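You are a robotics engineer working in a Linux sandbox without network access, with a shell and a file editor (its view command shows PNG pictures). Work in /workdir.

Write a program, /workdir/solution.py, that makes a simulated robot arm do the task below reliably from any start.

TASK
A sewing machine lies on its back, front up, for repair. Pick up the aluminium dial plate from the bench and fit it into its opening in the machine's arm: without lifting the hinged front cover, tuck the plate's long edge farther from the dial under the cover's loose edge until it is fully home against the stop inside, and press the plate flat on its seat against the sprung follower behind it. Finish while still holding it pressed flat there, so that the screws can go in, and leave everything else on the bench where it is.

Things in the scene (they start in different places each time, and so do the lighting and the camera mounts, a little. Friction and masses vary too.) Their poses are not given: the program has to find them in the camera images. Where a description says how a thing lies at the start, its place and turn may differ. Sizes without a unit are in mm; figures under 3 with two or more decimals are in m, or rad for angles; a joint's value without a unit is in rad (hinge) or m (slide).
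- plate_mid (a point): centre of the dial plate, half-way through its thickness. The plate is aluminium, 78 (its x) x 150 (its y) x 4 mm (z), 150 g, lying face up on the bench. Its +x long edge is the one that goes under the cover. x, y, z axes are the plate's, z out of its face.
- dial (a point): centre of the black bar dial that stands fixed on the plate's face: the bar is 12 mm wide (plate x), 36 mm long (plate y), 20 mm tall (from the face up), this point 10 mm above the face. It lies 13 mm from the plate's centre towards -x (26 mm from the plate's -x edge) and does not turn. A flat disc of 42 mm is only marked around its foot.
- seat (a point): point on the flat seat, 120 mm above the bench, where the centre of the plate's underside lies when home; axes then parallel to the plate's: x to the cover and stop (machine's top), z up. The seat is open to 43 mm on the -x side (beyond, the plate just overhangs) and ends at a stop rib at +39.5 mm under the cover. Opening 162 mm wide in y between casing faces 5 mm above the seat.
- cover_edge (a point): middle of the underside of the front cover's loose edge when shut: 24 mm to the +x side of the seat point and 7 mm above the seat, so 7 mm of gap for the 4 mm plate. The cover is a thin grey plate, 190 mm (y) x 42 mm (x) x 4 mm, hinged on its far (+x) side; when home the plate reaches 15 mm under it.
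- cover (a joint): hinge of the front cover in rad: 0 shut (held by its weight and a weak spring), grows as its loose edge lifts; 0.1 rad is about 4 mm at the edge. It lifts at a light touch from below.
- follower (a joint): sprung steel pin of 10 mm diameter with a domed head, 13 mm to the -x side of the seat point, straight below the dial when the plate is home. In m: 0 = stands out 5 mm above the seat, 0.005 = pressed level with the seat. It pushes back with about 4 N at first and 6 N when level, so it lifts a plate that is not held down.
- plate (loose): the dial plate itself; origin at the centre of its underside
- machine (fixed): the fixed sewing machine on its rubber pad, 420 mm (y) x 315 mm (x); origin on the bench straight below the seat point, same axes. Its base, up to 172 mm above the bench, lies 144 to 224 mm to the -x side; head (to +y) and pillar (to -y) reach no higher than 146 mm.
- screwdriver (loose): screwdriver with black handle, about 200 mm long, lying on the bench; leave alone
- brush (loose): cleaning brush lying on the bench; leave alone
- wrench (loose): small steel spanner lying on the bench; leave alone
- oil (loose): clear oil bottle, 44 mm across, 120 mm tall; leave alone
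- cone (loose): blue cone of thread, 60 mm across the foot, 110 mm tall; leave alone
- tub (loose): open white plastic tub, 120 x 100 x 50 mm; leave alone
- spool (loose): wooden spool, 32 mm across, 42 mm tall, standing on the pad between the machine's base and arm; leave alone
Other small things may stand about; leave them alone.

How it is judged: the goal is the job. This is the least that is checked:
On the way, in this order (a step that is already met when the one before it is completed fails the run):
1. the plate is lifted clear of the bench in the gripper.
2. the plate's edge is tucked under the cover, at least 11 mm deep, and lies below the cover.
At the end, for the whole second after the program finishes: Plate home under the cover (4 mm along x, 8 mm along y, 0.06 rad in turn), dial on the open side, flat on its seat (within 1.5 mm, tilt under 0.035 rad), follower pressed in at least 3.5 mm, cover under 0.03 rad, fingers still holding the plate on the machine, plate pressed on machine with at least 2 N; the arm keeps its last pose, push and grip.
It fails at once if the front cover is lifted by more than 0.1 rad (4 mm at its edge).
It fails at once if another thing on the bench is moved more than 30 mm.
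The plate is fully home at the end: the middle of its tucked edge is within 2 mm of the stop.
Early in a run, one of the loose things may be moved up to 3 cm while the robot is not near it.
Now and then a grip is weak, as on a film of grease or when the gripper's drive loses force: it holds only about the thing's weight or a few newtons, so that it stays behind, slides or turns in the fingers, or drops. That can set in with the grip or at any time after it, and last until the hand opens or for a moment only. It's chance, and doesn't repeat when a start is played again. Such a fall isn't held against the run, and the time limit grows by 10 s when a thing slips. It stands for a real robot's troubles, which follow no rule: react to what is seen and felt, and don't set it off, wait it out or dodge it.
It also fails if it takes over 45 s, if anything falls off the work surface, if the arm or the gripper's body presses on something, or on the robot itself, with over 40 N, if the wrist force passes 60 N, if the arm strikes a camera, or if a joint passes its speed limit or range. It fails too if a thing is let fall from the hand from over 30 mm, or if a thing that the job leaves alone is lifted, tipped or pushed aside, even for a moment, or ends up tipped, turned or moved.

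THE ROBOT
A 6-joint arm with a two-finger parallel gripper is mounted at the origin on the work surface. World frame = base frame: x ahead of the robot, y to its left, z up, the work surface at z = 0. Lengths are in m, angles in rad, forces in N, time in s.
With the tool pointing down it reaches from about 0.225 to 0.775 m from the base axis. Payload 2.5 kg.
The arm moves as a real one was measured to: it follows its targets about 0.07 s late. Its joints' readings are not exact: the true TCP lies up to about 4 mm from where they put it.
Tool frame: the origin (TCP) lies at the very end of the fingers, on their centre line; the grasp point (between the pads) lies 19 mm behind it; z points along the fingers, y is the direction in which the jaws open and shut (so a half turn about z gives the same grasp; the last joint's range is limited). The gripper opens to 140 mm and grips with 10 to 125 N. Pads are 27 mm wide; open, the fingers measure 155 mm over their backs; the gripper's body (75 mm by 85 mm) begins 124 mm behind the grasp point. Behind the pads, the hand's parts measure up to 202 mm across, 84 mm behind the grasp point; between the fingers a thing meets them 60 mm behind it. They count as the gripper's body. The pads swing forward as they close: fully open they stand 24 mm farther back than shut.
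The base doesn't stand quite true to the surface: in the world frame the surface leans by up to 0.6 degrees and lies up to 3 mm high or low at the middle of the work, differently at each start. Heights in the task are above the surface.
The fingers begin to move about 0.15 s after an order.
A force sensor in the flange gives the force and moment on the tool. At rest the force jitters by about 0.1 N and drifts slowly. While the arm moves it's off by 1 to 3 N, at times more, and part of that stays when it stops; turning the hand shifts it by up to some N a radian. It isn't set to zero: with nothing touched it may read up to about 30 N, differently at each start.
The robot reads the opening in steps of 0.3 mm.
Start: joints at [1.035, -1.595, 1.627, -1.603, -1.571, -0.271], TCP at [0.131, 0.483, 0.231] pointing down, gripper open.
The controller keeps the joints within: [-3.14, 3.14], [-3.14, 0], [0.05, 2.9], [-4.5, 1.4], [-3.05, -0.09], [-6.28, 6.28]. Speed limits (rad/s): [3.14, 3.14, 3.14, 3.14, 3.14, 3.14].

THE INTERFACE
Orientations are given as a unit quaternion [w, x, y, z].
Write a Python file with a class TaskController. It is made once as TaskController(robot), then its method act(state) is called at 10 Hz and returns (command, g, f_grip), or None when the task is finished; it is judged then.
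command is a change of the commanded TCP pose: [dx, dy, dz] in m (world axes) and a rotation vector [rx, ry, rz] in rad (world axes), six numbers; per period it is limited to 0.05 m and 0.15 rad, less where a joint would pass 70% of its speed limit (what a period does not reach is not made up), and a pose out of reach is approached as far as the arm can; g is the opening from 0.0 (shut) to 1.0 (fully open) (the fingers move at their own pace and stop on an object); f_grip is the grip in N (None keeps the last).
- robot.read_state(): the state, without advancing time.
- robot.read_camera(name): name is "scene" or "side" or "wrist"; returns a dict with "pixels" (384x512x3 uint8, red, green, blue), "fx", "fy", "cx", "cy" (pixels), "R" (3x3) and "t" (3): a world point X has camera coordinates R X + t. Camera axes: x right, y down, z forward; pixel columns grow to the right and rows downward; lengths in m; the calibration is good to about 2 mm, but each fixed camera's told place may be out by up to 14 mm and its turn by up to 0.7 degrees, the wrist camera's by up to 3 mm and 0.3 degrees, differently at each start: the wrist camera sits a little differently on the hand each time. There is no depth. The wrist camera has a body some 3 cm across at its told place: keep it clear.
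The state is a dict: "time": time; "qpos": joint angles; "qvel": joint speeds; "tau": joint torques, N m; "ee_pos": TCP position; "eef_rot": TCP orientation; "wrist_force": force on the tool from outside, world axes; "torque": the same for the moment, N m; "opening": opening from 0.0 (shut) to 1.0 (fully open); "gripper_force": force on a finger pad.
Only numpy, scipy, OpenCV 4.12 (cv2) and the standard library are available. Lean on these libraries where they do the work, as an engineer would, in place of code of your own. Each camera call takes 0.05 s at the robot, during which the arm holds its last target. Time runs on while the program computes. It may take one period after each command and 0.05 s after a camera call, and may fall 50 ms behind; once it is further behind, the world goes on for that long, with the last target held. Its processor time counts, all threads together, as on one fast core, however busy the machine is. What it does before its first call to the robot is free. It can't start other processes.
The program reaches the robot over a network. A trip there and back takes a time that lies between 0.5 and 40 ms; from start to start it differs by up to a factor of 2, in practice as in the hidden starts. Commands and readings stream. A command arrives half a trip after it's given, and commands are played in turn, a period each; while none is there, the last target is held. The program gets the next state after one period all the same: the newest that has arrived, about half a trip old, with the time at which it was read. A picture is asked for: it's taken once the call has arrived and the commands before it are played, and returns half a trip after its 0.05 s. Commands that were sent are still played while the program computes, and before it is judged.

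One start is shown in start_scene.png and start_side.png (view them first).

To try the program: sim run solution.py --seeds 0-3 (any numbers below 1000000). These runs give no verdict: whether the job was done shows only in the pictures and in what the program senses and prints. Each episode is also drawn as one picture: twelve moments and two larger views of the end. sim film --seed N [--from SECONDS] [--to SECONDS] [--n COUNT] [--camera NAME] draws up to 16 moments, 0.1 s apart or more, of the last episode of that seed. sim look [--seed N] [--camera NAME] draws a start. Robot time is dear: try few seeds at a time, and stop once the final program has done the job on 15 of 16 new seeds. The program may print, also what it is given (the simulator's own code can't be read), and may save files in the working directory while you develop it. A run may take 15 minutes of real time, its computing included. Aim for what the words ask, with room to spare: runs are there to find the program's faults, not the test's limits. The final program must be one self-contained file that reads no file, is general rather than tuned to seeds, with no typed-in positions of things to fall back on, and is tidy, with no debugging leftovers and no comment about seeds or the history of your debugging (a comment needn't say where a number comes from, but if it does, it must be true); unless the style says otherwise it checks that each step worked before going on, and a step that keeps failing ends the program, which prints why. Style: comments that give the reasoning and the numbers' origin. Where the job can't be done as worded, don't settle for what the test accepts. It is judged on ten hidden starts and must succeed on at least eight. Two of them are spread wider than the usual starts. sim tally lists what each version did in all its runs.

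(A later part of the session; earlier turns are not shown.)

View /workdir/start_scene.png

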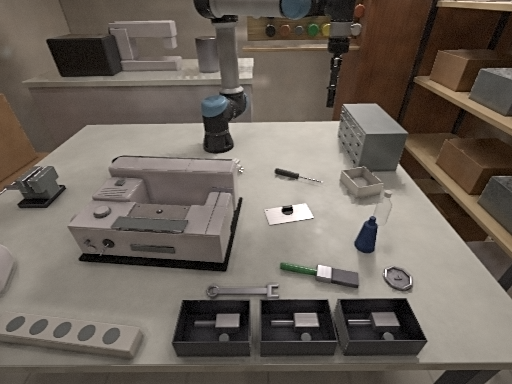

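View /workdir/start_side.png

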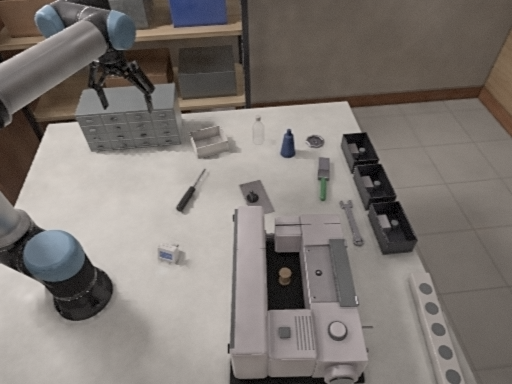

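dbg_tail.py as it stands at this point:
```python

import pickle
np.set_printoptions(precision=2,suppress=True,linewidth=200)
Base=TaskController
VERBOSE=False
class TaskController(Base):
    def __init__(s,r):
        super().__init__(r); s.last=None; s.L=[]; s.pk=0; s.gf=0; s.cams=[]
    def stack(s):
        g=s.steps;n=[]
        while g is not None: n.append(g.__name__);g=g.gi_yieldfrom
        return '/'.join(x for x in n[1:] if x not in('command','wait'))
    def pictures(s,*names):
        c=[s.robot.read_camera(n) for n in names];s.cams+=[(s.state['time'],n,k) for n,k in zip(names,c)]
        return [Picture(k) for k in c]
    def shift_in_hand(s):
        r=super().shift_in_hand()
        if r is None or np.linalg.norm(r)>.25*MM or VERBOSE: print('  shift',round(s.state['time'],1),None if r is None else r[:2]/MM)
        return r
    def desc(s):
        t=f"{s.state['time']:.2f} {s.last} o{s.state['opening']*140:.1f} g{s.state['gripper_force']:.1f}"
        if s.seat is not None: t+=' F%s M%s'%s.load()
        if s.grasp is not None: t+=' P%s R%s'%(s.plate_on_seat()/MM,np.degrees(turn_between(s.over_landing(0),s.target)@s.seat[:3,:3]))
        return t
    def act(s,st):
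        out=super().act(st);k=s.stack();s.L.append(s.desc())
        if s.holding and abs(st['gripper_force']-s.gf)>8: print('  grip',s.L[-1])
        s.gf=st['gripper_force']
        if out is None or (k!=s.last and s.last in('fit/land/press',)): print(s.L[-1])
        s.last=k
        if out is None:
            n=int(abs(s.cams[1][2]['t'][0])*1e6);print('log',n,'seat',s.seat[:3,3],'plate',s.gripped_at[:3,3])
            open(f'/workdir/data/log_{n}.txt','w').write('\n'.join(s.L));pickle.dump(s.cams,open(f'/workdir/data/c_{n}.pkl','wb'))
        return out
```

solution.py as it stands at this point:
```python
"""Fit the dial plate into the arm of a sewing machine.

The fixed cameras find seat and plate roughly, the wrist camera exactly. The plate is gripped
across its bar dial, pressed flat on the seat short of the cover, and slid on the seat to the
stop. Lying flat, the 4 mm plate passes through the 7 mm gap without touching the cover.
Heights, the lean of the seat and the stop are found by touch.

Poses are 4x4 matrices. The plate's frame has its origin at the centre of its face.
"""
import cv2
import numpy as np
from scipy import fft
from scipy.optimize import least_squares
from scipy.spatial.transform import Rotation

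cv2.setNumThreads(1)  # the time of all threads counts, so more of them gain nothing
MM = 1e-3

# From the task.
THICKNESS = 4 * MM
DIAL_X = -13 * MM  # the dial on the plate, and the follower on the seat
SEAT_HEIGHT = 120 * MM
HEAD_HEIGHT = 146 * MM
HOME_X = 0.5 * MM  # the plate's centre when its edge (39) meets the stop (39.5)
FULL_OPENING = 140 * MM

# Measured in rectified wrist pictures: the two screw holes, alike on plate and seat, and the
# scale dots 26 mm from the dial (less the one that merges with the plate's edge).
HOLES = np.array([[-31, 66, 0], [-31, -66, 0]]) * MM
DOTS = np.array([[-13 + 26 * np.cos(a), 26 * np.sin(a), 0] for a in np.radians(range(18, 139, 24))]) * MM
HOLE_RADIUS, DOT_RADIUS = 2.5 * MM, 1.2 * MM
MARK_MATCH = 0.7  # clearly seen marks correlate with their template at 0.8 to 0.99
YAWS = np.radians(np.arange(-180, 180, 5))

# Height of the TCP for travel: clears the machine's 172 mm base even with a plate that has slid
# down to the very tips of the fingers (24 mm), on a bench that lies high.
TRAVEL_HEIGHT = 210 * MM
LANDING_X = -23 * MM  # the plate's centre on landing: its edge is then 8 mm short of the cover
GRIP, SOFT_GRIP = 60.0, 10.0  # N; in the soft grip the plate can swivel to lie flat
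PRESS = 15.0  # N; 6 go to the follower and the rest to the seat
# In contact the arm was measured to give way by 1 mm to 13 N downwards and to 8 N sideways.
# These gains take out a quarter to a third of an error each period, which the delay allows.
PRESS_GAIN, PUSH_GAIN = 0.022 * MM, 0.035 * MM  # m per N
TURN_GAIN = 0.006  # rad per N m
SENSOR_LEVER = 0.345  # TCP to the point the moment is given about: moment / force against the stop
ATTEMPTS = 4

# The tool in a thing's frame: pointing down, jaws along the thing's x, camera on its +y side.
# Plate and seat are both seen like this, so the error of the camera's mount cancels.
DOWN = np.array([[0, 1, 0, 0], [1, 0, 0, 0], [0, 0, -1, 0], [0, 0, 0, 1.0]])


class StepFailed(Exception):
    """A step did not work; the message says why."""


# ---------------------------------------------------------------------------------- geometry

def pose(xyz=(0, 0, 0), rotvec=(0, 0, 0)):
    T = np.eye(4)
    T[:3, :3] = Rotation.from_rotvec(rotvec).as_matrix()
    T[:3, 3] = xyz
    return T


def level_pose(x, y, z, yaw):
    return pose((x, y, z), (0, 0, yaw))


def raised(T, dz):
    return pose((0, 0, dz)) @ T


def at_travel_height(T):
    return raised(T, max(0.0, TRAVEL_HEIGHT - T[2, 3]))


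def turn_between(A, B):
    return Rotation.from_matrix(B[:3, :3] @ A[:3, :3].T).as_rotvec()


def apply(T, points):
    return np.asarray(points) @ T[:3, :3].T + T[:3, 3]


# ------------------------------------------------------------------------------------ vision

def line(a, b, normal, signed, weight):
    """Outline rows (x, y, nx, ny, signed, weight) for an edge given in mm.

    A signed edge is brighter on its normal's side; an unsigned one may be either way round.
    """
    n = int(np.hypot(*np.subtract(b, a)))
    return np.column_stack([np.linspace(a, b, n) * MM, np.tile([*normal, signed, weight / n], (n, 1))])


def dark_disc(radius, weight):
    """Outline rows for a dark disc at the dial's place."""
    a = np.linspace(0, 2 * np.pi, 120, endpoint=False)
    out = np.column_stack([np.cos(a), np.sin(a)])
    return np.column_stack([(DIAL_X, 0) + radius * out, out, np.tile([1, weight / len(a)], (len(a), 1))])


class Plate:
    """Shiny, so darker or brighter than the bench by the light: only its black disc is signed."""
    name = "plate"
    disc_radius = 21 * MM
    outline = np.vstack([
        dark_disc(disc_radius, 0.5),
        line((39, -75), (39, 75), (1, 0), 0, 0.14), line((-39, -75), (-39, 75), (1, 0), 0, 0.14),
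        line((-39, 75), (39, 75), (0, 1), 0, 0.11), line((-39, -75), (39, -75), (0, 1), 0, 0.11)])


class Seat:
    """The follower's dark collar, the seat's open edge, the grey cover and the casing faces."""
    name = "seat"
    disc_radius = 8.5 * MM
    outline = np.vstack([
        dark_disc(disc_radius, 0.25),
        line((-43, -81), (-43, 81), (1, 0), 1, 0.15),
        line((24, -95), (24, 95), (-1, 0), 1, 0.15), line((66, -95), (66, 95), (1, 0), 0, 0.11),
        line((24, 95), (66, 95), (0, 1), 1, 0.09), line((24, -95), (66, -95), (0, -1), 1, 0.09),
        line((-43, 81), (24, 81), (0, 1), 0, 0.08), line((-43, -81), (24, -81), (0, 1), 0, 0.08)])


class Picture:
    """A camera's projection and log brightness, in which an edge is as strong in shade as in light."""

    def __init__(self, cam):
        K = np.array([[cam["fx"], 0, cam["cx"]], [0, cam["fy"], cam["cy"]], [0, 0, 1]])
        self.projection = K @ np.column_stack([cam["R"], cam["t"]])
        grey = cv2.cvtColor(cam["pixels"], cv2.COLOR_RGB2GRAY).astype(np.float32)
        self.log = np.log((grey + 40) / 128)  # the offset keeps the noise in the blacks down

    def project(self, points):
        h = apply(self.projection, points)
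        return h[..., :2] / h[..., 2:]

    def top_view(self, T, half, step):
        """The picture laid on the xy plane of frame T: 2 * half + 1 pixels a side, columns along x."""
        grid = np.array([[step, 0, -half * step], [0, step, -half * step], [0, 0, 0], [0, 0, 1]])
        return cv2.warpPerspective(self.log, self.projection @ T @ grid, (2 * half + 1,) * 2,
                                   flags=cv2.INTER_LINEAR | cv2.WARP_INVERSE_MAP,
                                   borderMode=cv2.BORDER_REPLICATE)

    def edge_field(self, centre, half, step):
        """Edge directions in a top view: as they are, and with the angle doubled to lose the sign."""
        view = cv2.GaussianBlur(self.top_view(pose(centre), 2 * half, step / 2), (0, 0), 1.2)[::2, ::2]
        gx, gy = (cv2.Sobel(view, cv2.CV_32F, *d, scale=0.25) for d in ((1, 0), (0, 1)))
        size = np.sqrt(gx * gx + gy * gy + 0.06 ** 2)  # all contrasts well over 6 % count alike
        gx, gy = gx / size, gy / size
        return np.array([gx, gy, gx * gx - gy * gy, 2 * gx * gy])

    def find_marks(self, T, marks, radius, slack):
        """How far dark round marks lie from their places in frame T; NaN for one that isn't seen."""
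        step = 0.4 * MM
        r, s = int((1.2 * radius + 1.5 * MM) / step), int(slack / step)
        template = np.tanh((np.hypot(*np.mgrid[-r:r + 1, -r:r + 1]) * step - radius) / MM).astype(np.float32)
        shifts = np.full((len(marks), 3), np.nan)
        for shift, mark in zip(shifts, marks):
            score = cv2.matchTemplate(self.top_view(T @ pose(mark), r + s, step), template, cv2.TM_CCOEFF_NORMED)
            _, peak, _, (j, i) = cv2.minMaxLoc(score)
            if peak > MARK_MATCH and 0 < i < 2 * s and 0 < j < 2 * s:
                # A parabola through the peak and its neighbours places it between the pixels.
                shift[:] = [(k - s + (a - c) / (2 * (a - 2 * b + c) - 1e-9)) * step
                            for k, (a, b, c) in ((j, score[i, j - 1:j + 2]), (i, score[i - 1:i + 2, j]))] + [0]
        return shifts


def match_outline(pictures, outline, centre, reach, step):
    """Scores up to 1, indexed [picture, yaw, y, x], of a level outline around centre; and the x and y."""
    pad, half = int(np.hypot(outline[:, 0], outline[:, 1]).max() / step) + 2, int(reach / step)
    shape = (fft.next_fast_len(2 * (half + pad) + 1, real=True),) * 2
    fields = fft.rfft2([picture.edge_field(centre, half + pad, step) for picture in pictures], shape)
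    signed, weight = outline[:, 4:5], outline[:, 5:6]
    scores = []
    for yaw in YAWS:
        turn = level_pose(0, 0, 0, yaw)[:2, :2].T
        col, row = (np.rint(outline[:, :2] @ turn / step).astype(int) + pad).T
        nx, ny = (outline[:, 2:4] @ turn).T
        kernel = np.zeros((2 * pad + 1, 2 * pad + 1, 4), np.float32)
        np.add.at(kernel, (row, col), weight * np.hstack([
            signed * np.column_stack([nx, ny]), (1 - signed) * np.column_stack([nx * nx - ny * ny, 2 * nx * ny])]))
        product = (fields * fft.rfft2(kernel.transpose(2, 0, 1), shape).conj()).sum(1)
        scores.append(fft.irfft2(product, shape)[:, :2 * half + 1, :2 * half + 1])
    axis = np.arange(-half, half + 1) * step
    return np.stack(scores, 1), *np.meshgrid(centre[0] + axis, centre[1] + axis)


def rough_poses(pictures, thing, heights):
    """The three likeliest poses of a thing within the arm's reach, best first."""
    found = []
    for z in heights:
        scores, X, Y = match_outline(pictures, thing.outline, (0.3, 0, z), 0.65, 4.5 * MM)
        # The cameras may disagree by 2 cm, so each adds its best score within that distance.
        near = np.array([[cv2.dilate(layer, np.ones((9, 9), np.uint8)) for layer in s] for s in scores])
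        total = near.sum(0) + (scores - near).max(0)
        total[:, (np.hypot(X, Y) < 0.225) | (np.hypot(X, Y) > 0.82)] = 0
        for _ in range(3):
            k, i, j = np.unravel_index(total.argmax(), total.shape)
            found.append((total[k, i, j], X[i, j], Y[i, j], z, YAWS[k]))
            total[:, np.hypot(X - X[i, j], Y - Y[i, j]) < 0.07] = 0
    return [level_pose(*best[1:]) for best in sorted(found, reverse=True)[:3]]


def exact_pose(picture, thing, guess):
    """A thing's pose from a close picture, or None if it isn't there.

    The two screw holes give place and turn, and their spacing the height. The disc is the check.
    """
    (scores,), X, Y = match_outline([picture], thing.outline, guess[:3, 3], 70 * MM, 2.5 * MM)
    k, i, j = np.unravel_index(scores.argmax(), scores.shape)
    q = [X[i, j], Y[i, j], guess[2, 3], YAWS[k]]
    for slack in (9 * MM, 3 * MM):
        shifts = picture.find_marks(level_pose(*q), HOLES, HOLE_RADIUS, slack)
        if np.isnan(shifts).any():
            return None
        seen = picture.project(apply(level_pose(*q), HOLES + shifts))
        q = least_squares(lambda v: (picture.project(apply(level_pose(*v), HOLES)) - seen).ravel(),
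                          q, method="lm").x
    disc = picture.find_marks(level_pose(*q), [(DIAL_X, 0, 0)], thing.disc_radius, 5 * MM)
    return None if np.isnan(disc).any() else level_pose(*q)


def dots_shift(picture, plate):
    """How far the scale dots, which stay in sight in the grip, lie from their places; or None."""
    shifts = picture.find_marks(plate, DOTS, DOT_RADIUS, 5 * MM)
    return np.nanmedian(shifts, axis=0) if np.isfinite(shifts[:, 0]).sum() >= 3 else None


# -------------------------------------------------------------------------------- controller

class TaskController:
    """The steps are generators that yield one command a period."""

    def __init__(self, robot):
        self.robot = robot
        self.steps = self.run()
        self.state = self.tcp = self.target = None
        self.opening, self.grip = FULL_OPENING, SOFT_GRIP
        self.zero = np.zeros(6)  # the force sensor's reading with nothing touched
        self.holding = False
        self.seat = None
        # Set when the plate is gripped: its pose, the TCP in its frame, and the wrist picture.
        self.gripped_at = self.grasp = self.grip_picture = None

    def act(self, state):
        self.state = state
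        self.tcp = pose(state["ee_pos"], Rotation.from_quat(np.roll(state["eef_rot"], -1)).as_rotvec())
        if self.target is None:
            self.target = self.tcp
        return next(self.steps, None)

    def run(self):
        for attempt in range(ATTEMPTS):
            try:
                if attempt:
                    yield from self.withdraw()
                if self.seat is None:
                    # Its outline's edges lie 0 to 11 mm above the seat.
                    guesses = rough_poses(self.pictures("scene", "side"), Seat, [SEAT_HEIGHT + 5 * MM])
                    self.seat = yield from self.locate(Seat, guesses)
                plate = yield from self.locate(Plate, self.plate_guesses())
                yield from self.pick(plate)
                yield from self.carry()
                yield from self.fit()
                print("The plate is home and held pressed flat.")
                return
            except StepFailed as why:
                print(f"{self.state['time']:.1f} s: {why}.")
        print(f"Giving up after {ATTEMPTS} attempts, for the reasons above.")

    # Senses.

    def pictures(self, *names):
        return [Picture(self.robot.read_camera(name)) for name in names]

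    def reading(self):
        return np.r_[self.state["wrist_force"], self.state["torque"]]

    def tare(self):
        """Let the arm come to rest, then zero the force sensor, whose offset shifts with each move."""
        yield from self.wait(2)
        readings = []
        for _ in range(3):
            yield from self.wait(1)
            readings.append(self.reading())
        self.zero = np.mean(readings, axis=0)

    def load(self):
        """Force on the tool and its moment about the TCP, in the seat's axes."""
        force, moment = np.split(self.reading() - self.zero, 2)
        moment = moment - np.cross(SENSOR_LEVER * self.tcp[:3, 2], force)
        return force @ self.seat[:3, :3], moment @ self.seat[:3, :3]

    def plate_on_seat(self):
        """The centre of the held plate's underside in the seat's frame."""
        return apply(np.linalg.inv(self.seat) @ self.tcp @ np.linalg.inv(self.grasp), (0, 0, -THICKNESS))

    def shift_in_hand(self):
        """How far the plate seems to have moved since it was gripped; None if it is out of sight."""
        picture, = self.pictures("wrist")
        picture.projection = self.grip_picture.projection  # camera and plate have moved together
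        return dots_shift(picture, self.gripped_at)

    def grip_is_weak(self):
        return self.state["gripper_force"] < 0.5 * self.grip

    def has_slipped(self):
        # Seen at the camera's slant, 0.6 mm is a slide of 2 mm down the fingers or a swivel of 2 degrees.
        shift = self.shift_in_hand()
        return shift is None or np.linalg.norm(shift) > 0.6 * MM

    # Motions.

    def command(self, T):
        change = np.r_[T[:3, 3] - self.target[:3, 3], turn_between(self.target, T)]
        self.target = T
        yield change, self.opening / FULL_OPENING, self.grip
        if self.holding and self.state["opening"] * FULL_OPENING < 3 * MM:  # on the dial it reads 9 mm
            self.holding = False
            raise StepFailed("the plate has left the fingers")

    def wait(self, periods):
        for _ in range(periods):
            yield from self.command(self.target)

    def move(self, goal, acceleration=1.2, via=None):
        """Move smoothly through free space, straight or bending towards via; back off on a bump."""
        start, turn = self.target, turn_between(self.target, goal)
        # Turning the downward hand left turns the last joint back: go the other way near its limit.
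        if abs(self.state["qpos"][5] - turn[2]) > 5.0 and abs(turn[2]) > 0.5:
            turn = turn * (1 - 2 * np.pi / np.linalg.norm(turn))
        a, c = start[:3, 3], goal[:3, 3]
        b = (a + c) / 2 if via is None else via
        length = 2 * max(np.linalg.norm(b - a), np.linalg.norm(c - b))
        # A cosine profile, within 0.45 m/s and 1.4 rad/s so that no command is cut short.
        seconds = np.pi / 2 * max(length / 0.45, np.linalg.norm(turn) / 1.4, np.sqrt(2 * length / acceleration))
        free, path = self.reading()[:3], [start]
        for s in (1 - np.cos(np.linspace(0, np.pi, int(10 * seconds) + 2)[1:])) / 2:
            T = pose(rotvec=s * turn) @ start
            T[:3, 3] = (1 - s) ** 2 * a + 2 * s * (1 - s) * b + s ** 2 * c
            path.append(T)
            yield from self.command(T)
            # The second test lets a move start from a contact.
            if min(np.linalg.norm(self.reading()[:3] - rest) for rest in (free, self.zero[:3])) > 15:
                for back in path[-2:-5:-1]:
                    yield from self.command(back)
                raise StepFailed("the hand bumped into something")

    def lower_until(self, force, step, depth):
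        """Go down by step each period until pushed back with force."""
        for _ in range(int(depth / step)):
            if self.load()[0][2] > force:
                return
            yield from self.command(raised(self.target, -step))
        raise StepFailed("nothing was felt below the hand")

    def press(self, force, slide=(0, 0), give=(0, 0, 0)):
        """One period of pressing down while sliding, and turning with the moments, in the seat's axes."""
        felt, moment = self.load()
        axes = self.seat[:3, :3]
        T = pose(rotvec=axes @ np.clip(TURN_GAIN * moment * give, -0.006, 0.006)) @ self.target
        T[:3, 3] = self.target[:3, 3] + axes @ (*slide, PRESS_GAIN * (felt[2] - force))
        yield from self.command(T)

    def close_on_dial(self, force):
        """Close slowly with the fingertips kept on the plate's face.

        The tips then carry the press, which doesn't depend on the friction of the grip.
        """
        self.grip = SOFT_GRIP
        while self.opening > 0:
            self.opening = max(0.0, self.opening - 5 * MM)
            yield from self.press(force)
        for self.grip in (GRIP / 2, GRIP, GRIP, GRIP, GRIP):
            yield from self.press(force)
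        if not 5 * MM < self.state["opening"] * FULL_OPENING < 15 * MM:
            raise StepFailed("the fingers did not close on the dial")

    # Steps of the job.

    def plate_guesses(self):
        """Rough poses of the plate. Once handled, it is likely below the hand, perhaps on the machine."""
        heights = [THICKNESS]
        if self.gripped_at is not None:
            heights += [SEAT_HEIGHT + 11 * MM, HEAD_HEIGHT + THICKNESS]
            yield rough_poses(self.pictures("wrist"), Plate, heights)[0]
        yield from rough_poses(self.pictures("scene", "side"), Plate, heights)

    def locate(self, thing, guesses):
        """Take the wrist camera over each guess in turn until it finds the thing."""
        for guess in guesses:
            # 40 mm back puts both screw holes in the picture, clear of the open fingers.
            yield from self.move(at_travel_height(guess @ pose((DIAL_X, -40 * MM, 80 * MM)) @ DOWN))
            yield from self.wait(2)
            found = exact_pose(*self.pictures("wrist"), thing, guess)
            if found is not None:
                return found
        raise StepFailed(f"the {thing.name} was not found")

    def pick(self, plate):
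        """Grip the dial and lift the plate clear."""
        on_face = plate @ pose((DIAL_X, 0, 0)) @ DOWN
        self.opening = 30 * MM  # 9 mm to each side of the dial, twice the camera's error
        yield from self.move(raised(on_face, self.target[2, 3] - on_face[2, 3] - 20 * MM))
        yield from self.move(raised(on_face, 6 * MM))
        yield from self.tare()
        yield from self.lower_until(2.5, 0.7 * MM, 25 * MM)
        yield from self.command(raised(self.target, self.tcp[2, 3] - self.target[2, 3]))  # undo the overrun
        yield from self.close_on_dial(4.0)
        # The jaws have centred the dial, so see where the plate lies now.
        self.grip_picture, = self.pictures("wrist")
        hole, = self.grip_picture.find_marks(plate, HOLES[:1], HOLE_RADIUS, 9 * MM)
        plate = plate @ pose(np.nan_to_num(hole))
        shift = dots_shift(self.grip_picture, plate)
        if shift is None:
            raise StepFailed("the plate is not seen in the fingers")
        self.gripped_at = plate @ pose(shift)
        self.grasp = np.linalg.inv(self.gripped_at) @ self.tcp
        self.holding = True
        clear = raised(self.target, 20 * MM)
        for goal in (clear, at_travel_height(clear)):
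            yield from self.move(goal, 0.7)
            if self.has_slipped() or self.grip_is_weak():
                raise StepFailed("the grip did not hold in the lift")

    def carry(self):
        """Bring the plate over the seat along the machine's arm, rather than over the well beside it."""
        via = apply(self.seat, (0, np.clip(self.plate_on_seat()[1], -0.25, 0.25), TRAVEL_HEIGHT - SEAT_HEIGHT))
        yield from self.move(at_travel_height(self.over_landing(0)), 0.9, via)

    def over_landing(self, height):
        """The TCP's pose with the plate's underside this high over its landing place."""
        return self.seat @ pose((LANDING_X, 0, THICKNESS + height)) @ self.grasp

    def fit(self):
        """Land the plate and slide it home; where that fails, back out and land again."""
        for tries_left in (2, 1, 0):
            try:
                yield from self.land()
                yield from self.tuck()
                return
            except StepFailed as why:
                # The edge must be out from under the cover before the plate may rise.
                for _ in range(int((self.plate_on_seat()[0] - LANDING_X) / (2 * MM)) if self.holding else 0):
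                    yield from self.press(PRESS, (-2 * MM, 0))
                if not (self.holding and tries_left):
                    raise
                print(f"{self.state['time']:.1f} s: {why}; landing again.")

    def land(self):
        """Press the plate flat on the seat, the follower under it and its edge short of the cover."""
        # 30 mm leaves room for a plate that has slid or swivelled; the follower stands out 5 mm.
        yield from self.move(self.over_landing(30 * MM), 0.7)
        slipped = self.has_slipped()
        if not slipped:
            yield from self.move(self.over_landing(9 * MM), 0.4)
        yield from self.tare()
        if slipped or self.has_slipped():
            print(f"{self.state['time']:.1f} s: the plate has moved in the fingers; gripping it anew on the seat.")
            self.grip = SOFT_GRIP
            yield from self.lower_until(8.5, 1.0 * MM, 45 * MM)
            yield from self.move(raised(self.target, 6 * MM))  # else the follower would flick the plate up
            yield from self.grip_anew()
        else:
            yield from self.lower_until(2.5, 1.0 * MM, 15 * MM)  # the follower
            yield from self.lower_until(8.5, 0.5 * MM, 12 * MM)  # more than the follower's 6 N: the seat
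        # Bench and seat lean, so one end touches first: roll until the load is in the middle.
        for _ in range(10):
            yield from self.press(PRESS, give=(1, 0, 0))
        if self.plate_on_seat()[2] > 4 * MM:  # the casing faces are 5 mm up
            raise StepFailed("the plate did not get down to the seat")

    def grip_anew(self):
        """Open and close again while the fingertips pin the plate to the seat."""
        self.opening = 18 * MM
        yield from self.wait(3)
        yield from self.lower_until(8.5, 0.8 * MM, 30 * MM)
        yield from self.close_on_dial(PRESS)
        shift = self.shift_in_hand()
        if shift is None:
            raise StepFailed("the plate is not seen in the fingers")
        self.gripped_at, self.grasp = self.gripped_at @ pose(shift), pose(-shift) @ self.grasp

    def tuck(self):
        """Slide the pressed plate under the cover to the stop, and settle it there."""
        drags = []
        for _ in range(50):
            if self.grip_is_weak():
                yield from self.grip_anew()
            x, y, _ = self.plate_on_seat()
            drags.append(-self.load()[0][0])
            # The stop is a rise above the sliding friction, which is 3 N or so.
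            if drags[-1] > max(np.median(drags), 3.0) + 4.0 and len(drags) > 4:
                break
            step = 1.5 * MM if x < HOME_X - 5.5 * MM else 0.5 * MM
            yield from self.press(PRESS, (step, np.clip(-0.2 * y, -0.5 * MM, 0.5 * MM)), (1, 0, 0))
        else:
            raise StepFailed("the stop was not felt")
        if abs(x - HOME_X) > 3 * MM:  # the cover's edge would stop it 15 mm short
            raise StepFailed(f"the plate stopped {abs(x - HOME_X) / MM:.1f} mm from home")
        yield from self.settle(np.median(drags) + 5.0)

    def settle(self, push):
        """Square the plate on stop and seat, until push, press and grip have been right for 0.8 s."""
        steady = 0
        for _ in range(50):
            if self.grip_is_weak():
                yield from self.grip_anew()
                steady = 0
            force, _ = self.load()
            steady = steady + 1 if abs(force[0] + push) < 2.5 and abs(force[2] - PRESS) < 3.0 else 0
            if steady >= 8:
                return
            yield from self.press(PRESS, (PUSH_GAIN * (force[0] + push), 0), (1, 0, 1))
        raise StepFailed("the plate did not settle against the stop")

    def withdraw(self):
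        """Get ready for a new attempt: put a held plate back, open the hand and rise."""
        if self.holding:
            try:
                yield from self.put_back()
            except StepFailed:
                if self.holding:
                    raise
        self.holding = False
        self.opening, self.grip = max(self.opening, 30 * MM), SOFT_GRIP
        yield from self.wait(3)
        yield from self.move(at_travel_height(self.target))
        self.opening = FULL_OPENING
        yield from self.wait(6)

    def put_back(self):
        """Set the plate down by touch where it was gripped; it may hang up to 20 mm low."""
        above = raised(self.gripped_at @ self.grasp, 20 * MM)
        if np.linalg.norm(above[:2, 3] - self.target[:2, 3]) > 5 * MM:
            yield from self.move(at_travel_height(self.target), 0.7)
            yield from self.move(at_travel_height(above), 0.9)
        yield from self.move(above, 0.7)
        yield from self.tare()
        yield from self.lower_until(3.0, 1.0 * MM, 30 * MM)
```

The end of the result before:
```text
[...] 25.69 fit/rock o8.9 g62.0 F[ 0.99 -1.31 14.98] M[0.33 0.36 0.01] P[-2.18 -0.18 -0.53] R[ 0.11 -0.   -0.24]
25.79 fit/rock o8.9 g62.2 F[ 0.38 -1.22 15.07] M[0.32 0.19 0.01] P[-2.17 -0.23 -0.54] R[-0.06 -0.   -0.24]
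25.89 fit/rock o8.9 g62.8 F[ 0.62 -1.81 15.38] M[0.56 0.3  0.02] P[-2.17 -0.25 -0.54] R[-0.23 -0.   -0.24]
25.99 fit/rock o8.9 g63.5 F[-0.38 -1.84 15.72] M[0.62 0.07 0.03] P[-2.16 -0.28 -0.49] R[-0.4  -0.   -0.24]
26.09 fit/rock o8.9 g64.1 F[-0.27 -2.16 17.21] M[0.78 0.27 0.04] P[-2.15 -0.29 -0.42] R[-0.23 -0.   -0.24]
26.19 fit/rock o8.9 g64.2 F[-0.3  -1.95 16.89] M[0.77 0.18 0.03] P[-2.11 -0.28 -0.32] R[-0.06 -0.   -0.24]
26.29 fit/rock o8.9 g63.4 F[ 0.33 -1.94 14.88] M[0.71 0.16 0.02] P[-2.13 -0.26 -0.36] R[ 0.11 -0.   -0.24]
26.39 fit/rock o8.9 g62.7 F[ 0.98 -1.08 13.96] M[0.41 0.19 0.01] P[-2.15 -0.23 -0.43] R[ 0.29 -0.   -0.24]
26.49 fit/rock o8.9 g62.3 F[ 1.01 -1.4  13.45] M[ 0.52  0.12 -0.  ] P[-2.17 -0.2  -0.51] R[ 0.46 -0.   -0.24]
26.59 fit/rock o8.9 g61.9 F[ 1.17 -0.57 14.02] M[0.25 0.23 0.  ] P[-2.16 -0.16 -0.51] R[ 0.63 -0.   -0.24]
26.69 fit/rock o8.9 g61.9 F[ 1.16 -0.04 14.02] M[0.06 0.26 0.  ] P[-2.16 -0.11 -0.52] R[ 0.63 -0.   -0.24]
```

```bash
cd /workdir; python3 - <<'E'
s=open('solution.py').read()
def rep(a,b):
    global s
    assert s.count(a)==1,a
    s=s.replace(a,b)
rep('''its moment about the TCP, in the seat's axes."""''','''its moment about the held plate's centre, in the seat's axes."""''')
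rep('np.cross(SENSOR_LEVER * self.tcp[:3, 2], force)','np.cross(self.tcp[:3, :3] @ (0, -DIAL_X, SENSOR_LEVER), force)')
rep('''        T = pose(rotvec=axes @ np.clip(TURN_GAIN * moment * give, -0.006, 0.006)) @ self.target
''','''        turn = np.clip(TURN_GAIN * moment * give, -0.006, 0.006)
        if give[1]:
            # Across the narrow plate the moment is small and sensor drift could mislead, so this
            # turn is limited to a little more than the bench's lean (0.6 degrees).
            pitch = turn_between(self.over_landing(0), self.target) @ axes[:, 1]
            turn[1] = np.clip(pitch + turn[1], -0.013, 0.013) - pitch
        T = pose(rotvec=axes @ turn) @ self.target
''')
rep('''            yield from self.press(PRESS, (step, np.clip(-0.2 * y, -0.5 * MM, 0.5 * MM)), (1, 0, 0))
''','''            sideways = np.clip(-0.2 * y, -0.5 * MM, 0.5 * MM)
            supported = x > -10 * MM  # the plate can only be levelled across once it hardly overhangs
            yield from self.press(PRESS, (step, sideways), (1, supported, 0))
''')
rep('push), 0), (1, 0, 1))','push), 0), (1, 1, 1))')
open('solution.py','w').write(s)
E
sed -i "s#'fit/land/press',#'fit/land/press','pick/close_on_dial/press'#" dbg_tail.py
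cat solution.py dbg_tail.py > dbg.py; sim run dbg.py --seeds 8-13
```

```text
seed 8: ran (23.8 s, 0.94 s of it while the program computed)
  peaks (forces smoothed over 0.04 s; joint_speed as a share of its limit): {'wrist_N': 22.24, 'joint_speed': 0.42}
  printed:
    10.94 pick/close_on_dial/press o8.9 g62.2 F[ 1.31 -0.11  4.7 ] M[-0.06  0.03  0.01] P[-140.04  377.92 -121.27] R[ 0.08  0.07 96.35]
    19.18 fit/land/press o8.9 g63.3 F[-2.79  1.59 15.01] M[ 0.14  0.02 -0.  ] P[-22.53  -0.3   -1.46] R[-0.26 -0.   -0.  ]
    The plate is home and held pressed flat.
    22.48 fit/tuck/settle/press o8.9 g62.1 F[-8.41  0.01 14.86] M[-0.04  0.07 -0.03] P[ 0.73 -0.05 -1.55] R[-0.1   0.17  0.12]
    log 483890 seat [ 0.62 -0.16  0.12] plate [0.43 0.19 0.  ]
seed 9: ran (26.71 s, 0.94 s of it while the program computed)
  peaks (forces smoothed over 0.04 s; joint_speed as a share of its limit): {'wrist_N': 21.74, 'joint_speed': 0.54}
  printed:
    12.29 pick/close_on_dial/press o8.9 g61.5 F[1.02 0.26 4.01] M[-0.06  0.2  -0.  ] P[  22.36  349.37 -122.2 ] R[  -0.12   -0.01 -179.04]
      shift 18.4 [-0.21 -0.21]
      shift 19.6 [-0.21 -0.19]
    22.18 fit/land/press o8.9 g62.5 F[-3.03  2.03 15.12] M[-0.03  0.24 -0.03] P[-22.57  -0.21  -1.11] R[-0.32  0.    0.  ]
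    The plate is home and held pressed flat.
    25.38 fit/tuck/settle/press o8.9 g62.5 F[-8.65  0.32 14.97] M[-0.06 -0.05  0.01] P[ 0.98 -0.11 -1.42] R[-0.18  0.56 -0.08]
    log 488992 seat [ 0.61 -0.09  0.12] plate [0.59 0.26 0.  ]
seed 10: ran (24.74 s, 1.02 s of it while the program computed)
  peaks (forces smoothed over 0.04 s; joint_speed as a share of its limit): {'wrist_N': 21.87, 'joint_speed': 0.55}
  printed:
    11.82 pick/close_on_dial/press o8.9 g61.2 F[0.95 0.52 4.38] M[-0.09  0.15 -0.01] P[-209.27  431.95 -118.51] R[-0.02  0.08 24.83]
    20.12 fit/land/press o8.9 g62.1 F[-2.58  1.43 14.76] M[-0.12  0.11 -0.01] P[-22.46  -0.26  -1.17] R[-0.09 -0.   -0.  ]
    The plate is home and held pressed flat.
    23.42 fit/tuck/settle/press o8.9 g62.1 F[-7.64 -0.22 15.41] M[-0.05 -0.01  0.  ] P[ 1.11 -0.1  -1.39] R[ 0.01  0.42 -0.11]
    log 492018 seat [ 0.56 -0.2   0.12] plate [0.41 0.25 0.  ]
seed 11: ran (36.01 s, 1.54 s of it while the program computed)
  peaks (forces smoothed over 0.04 s; joint_speed as a share of its limit): {'wrist_N': 24.2, 'joint_speed': 0.43}
  printed:
      grip 11.28 pick/close_on_dial/press o11.4 g15.4 F[0.19 0.03 3.23] M[-0.07  0.1  -0.  ] P[-225.9   679.85 -123.38] R[-0.02  0.05 51.01]
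    11.28 pick/close_on_dial/press o11.4 g15.4 F[0.19 0.03 3.23] M[-0.07  0.1  -0.  ] P[-225.9   679.85 -123.38] R[-0.02  0.05 51.01]
      grip 11.66 pick/move o8.3 g65.4 F[ 0.13  0.08 -2.55] M[-0.02  0.03 -0.01] P[-226.24  679.49 -113.65] R[-0.02  0.05 51.01]
      shift 11.8 [-0.15  0.94]
    11.8 s: the grip did not hold in the lift.
    21.66 pick/close_on_dial/press o8.9 g61.5 F[-0.02  0.34  4.91] M[-0.06 -0.04 -0.  ] P[-223.44  682.97 -122.77] R[-0.03  0.08 50.98]
    31.48 fit/land/press o8.9 g62.1 F[-1.37  1.28 14.68] M[ 0.05  0.35 -0.  ] P[-22.42  -0.19  -0.74] R[ 0.17 -0.   -0.  ]
    The plate is home and held pressed flat.
    34.67 fit/tuck/settle/press o8.9 g62.5 F[-7.51 -0.72 14.51] M[ 0.11 -0.05  0.01] P[ 0.42 -0.   -0.62] R[0.3  0.23 0.01]
    log 468228 seat [ 0.54 -0.23  0.12] plate [ 0.44  0.48 -0.  ]
seed 12: ran (27.92 s, 0.85 s of it while the program computed)
  peaks (forces smoothed over 0.04 s; joint_speed as a share of its limit): {'wrist_N': 22.92, 'joint_speed': 0.54}
  printed:
    15.10 pick/close_on_dial/press o8.9 g61.5 F[1.39 0.68 4.54] M[-0.06  0.29  0.02] P[-137.67  408.45 -123.28] R[-0.01  0.09 54.26]
    23.29 fit/land/press o8.9 g62.5 F[-3.33  0.69 14.79] M[ 0.04 -0.03  0.01] P[-22.44   0.05  -1.4 ] R[ 0.2 -0.   0. ]
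    The plate is home and held pressed flat.
    26.59 fit/tuck/settle/press o8.9 g62.3 F[-8.98 -0.79 15.53] M[0.09 0.05 0.01] P[ 1.18 -0.05 -1.05] R[ 0.18 -0.49  0.06]
    log 463012 seat [ 0.61 -0.02  0.13] plate [0.53 0.4  0.01]
seed 13: ran (22.73 s, 0.67 s of it while the program computed)
  peaks (forces smoothed over 0.04 s; joint_speed as a share of its limit): {'wrist_N': 21.22, 'joint_speed': 0.4}
  printed:
    10.22 pick/close_on_dial/press o8.9 g61.4 F[1.07 0.45 4.02] M[-0.03  0.14  0.01] P[-210.26  361.76 -118.74] R[ 0.    0.08 39.39]
    18.31 fit/land/press o8.9 g62.1 F[-3.33  0.65 14.83] M[ 0.07 -0.01 -0.02] P[-22.51  -0.18  -0.67] R[-0.12 -0.   -0.  ]
    The plate is home and held pressed flat.
    21.41 fit/tuck/settle/press o8.9 g62.1 F[-8.45 -0.01 15.32] M[-0.09 -0.12 -0.01] P[ 0.63 -0.02 -0.91] R[ 0.02  0.5  -0.04]
    log 468722 seat [ 0.6  -0.14  0.12] plate [0.42 0.24 0.01]
seed 8 drawn, picture: /workdir/pics/film_16_8.png
seed 9 drawn, picture: /workdir/pics/film_16_9.png
seed 10 drawn, picture: /workdir/pics/film_16_10.png
seed 11 drawn, picture: /workdir/pics/film_16_11.png
seed 12 drawn, picture: /workdir/pics/film_16_12.png
seed 13 drawn, picture: /workdir/pics/film_16_13.png
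6 run
```

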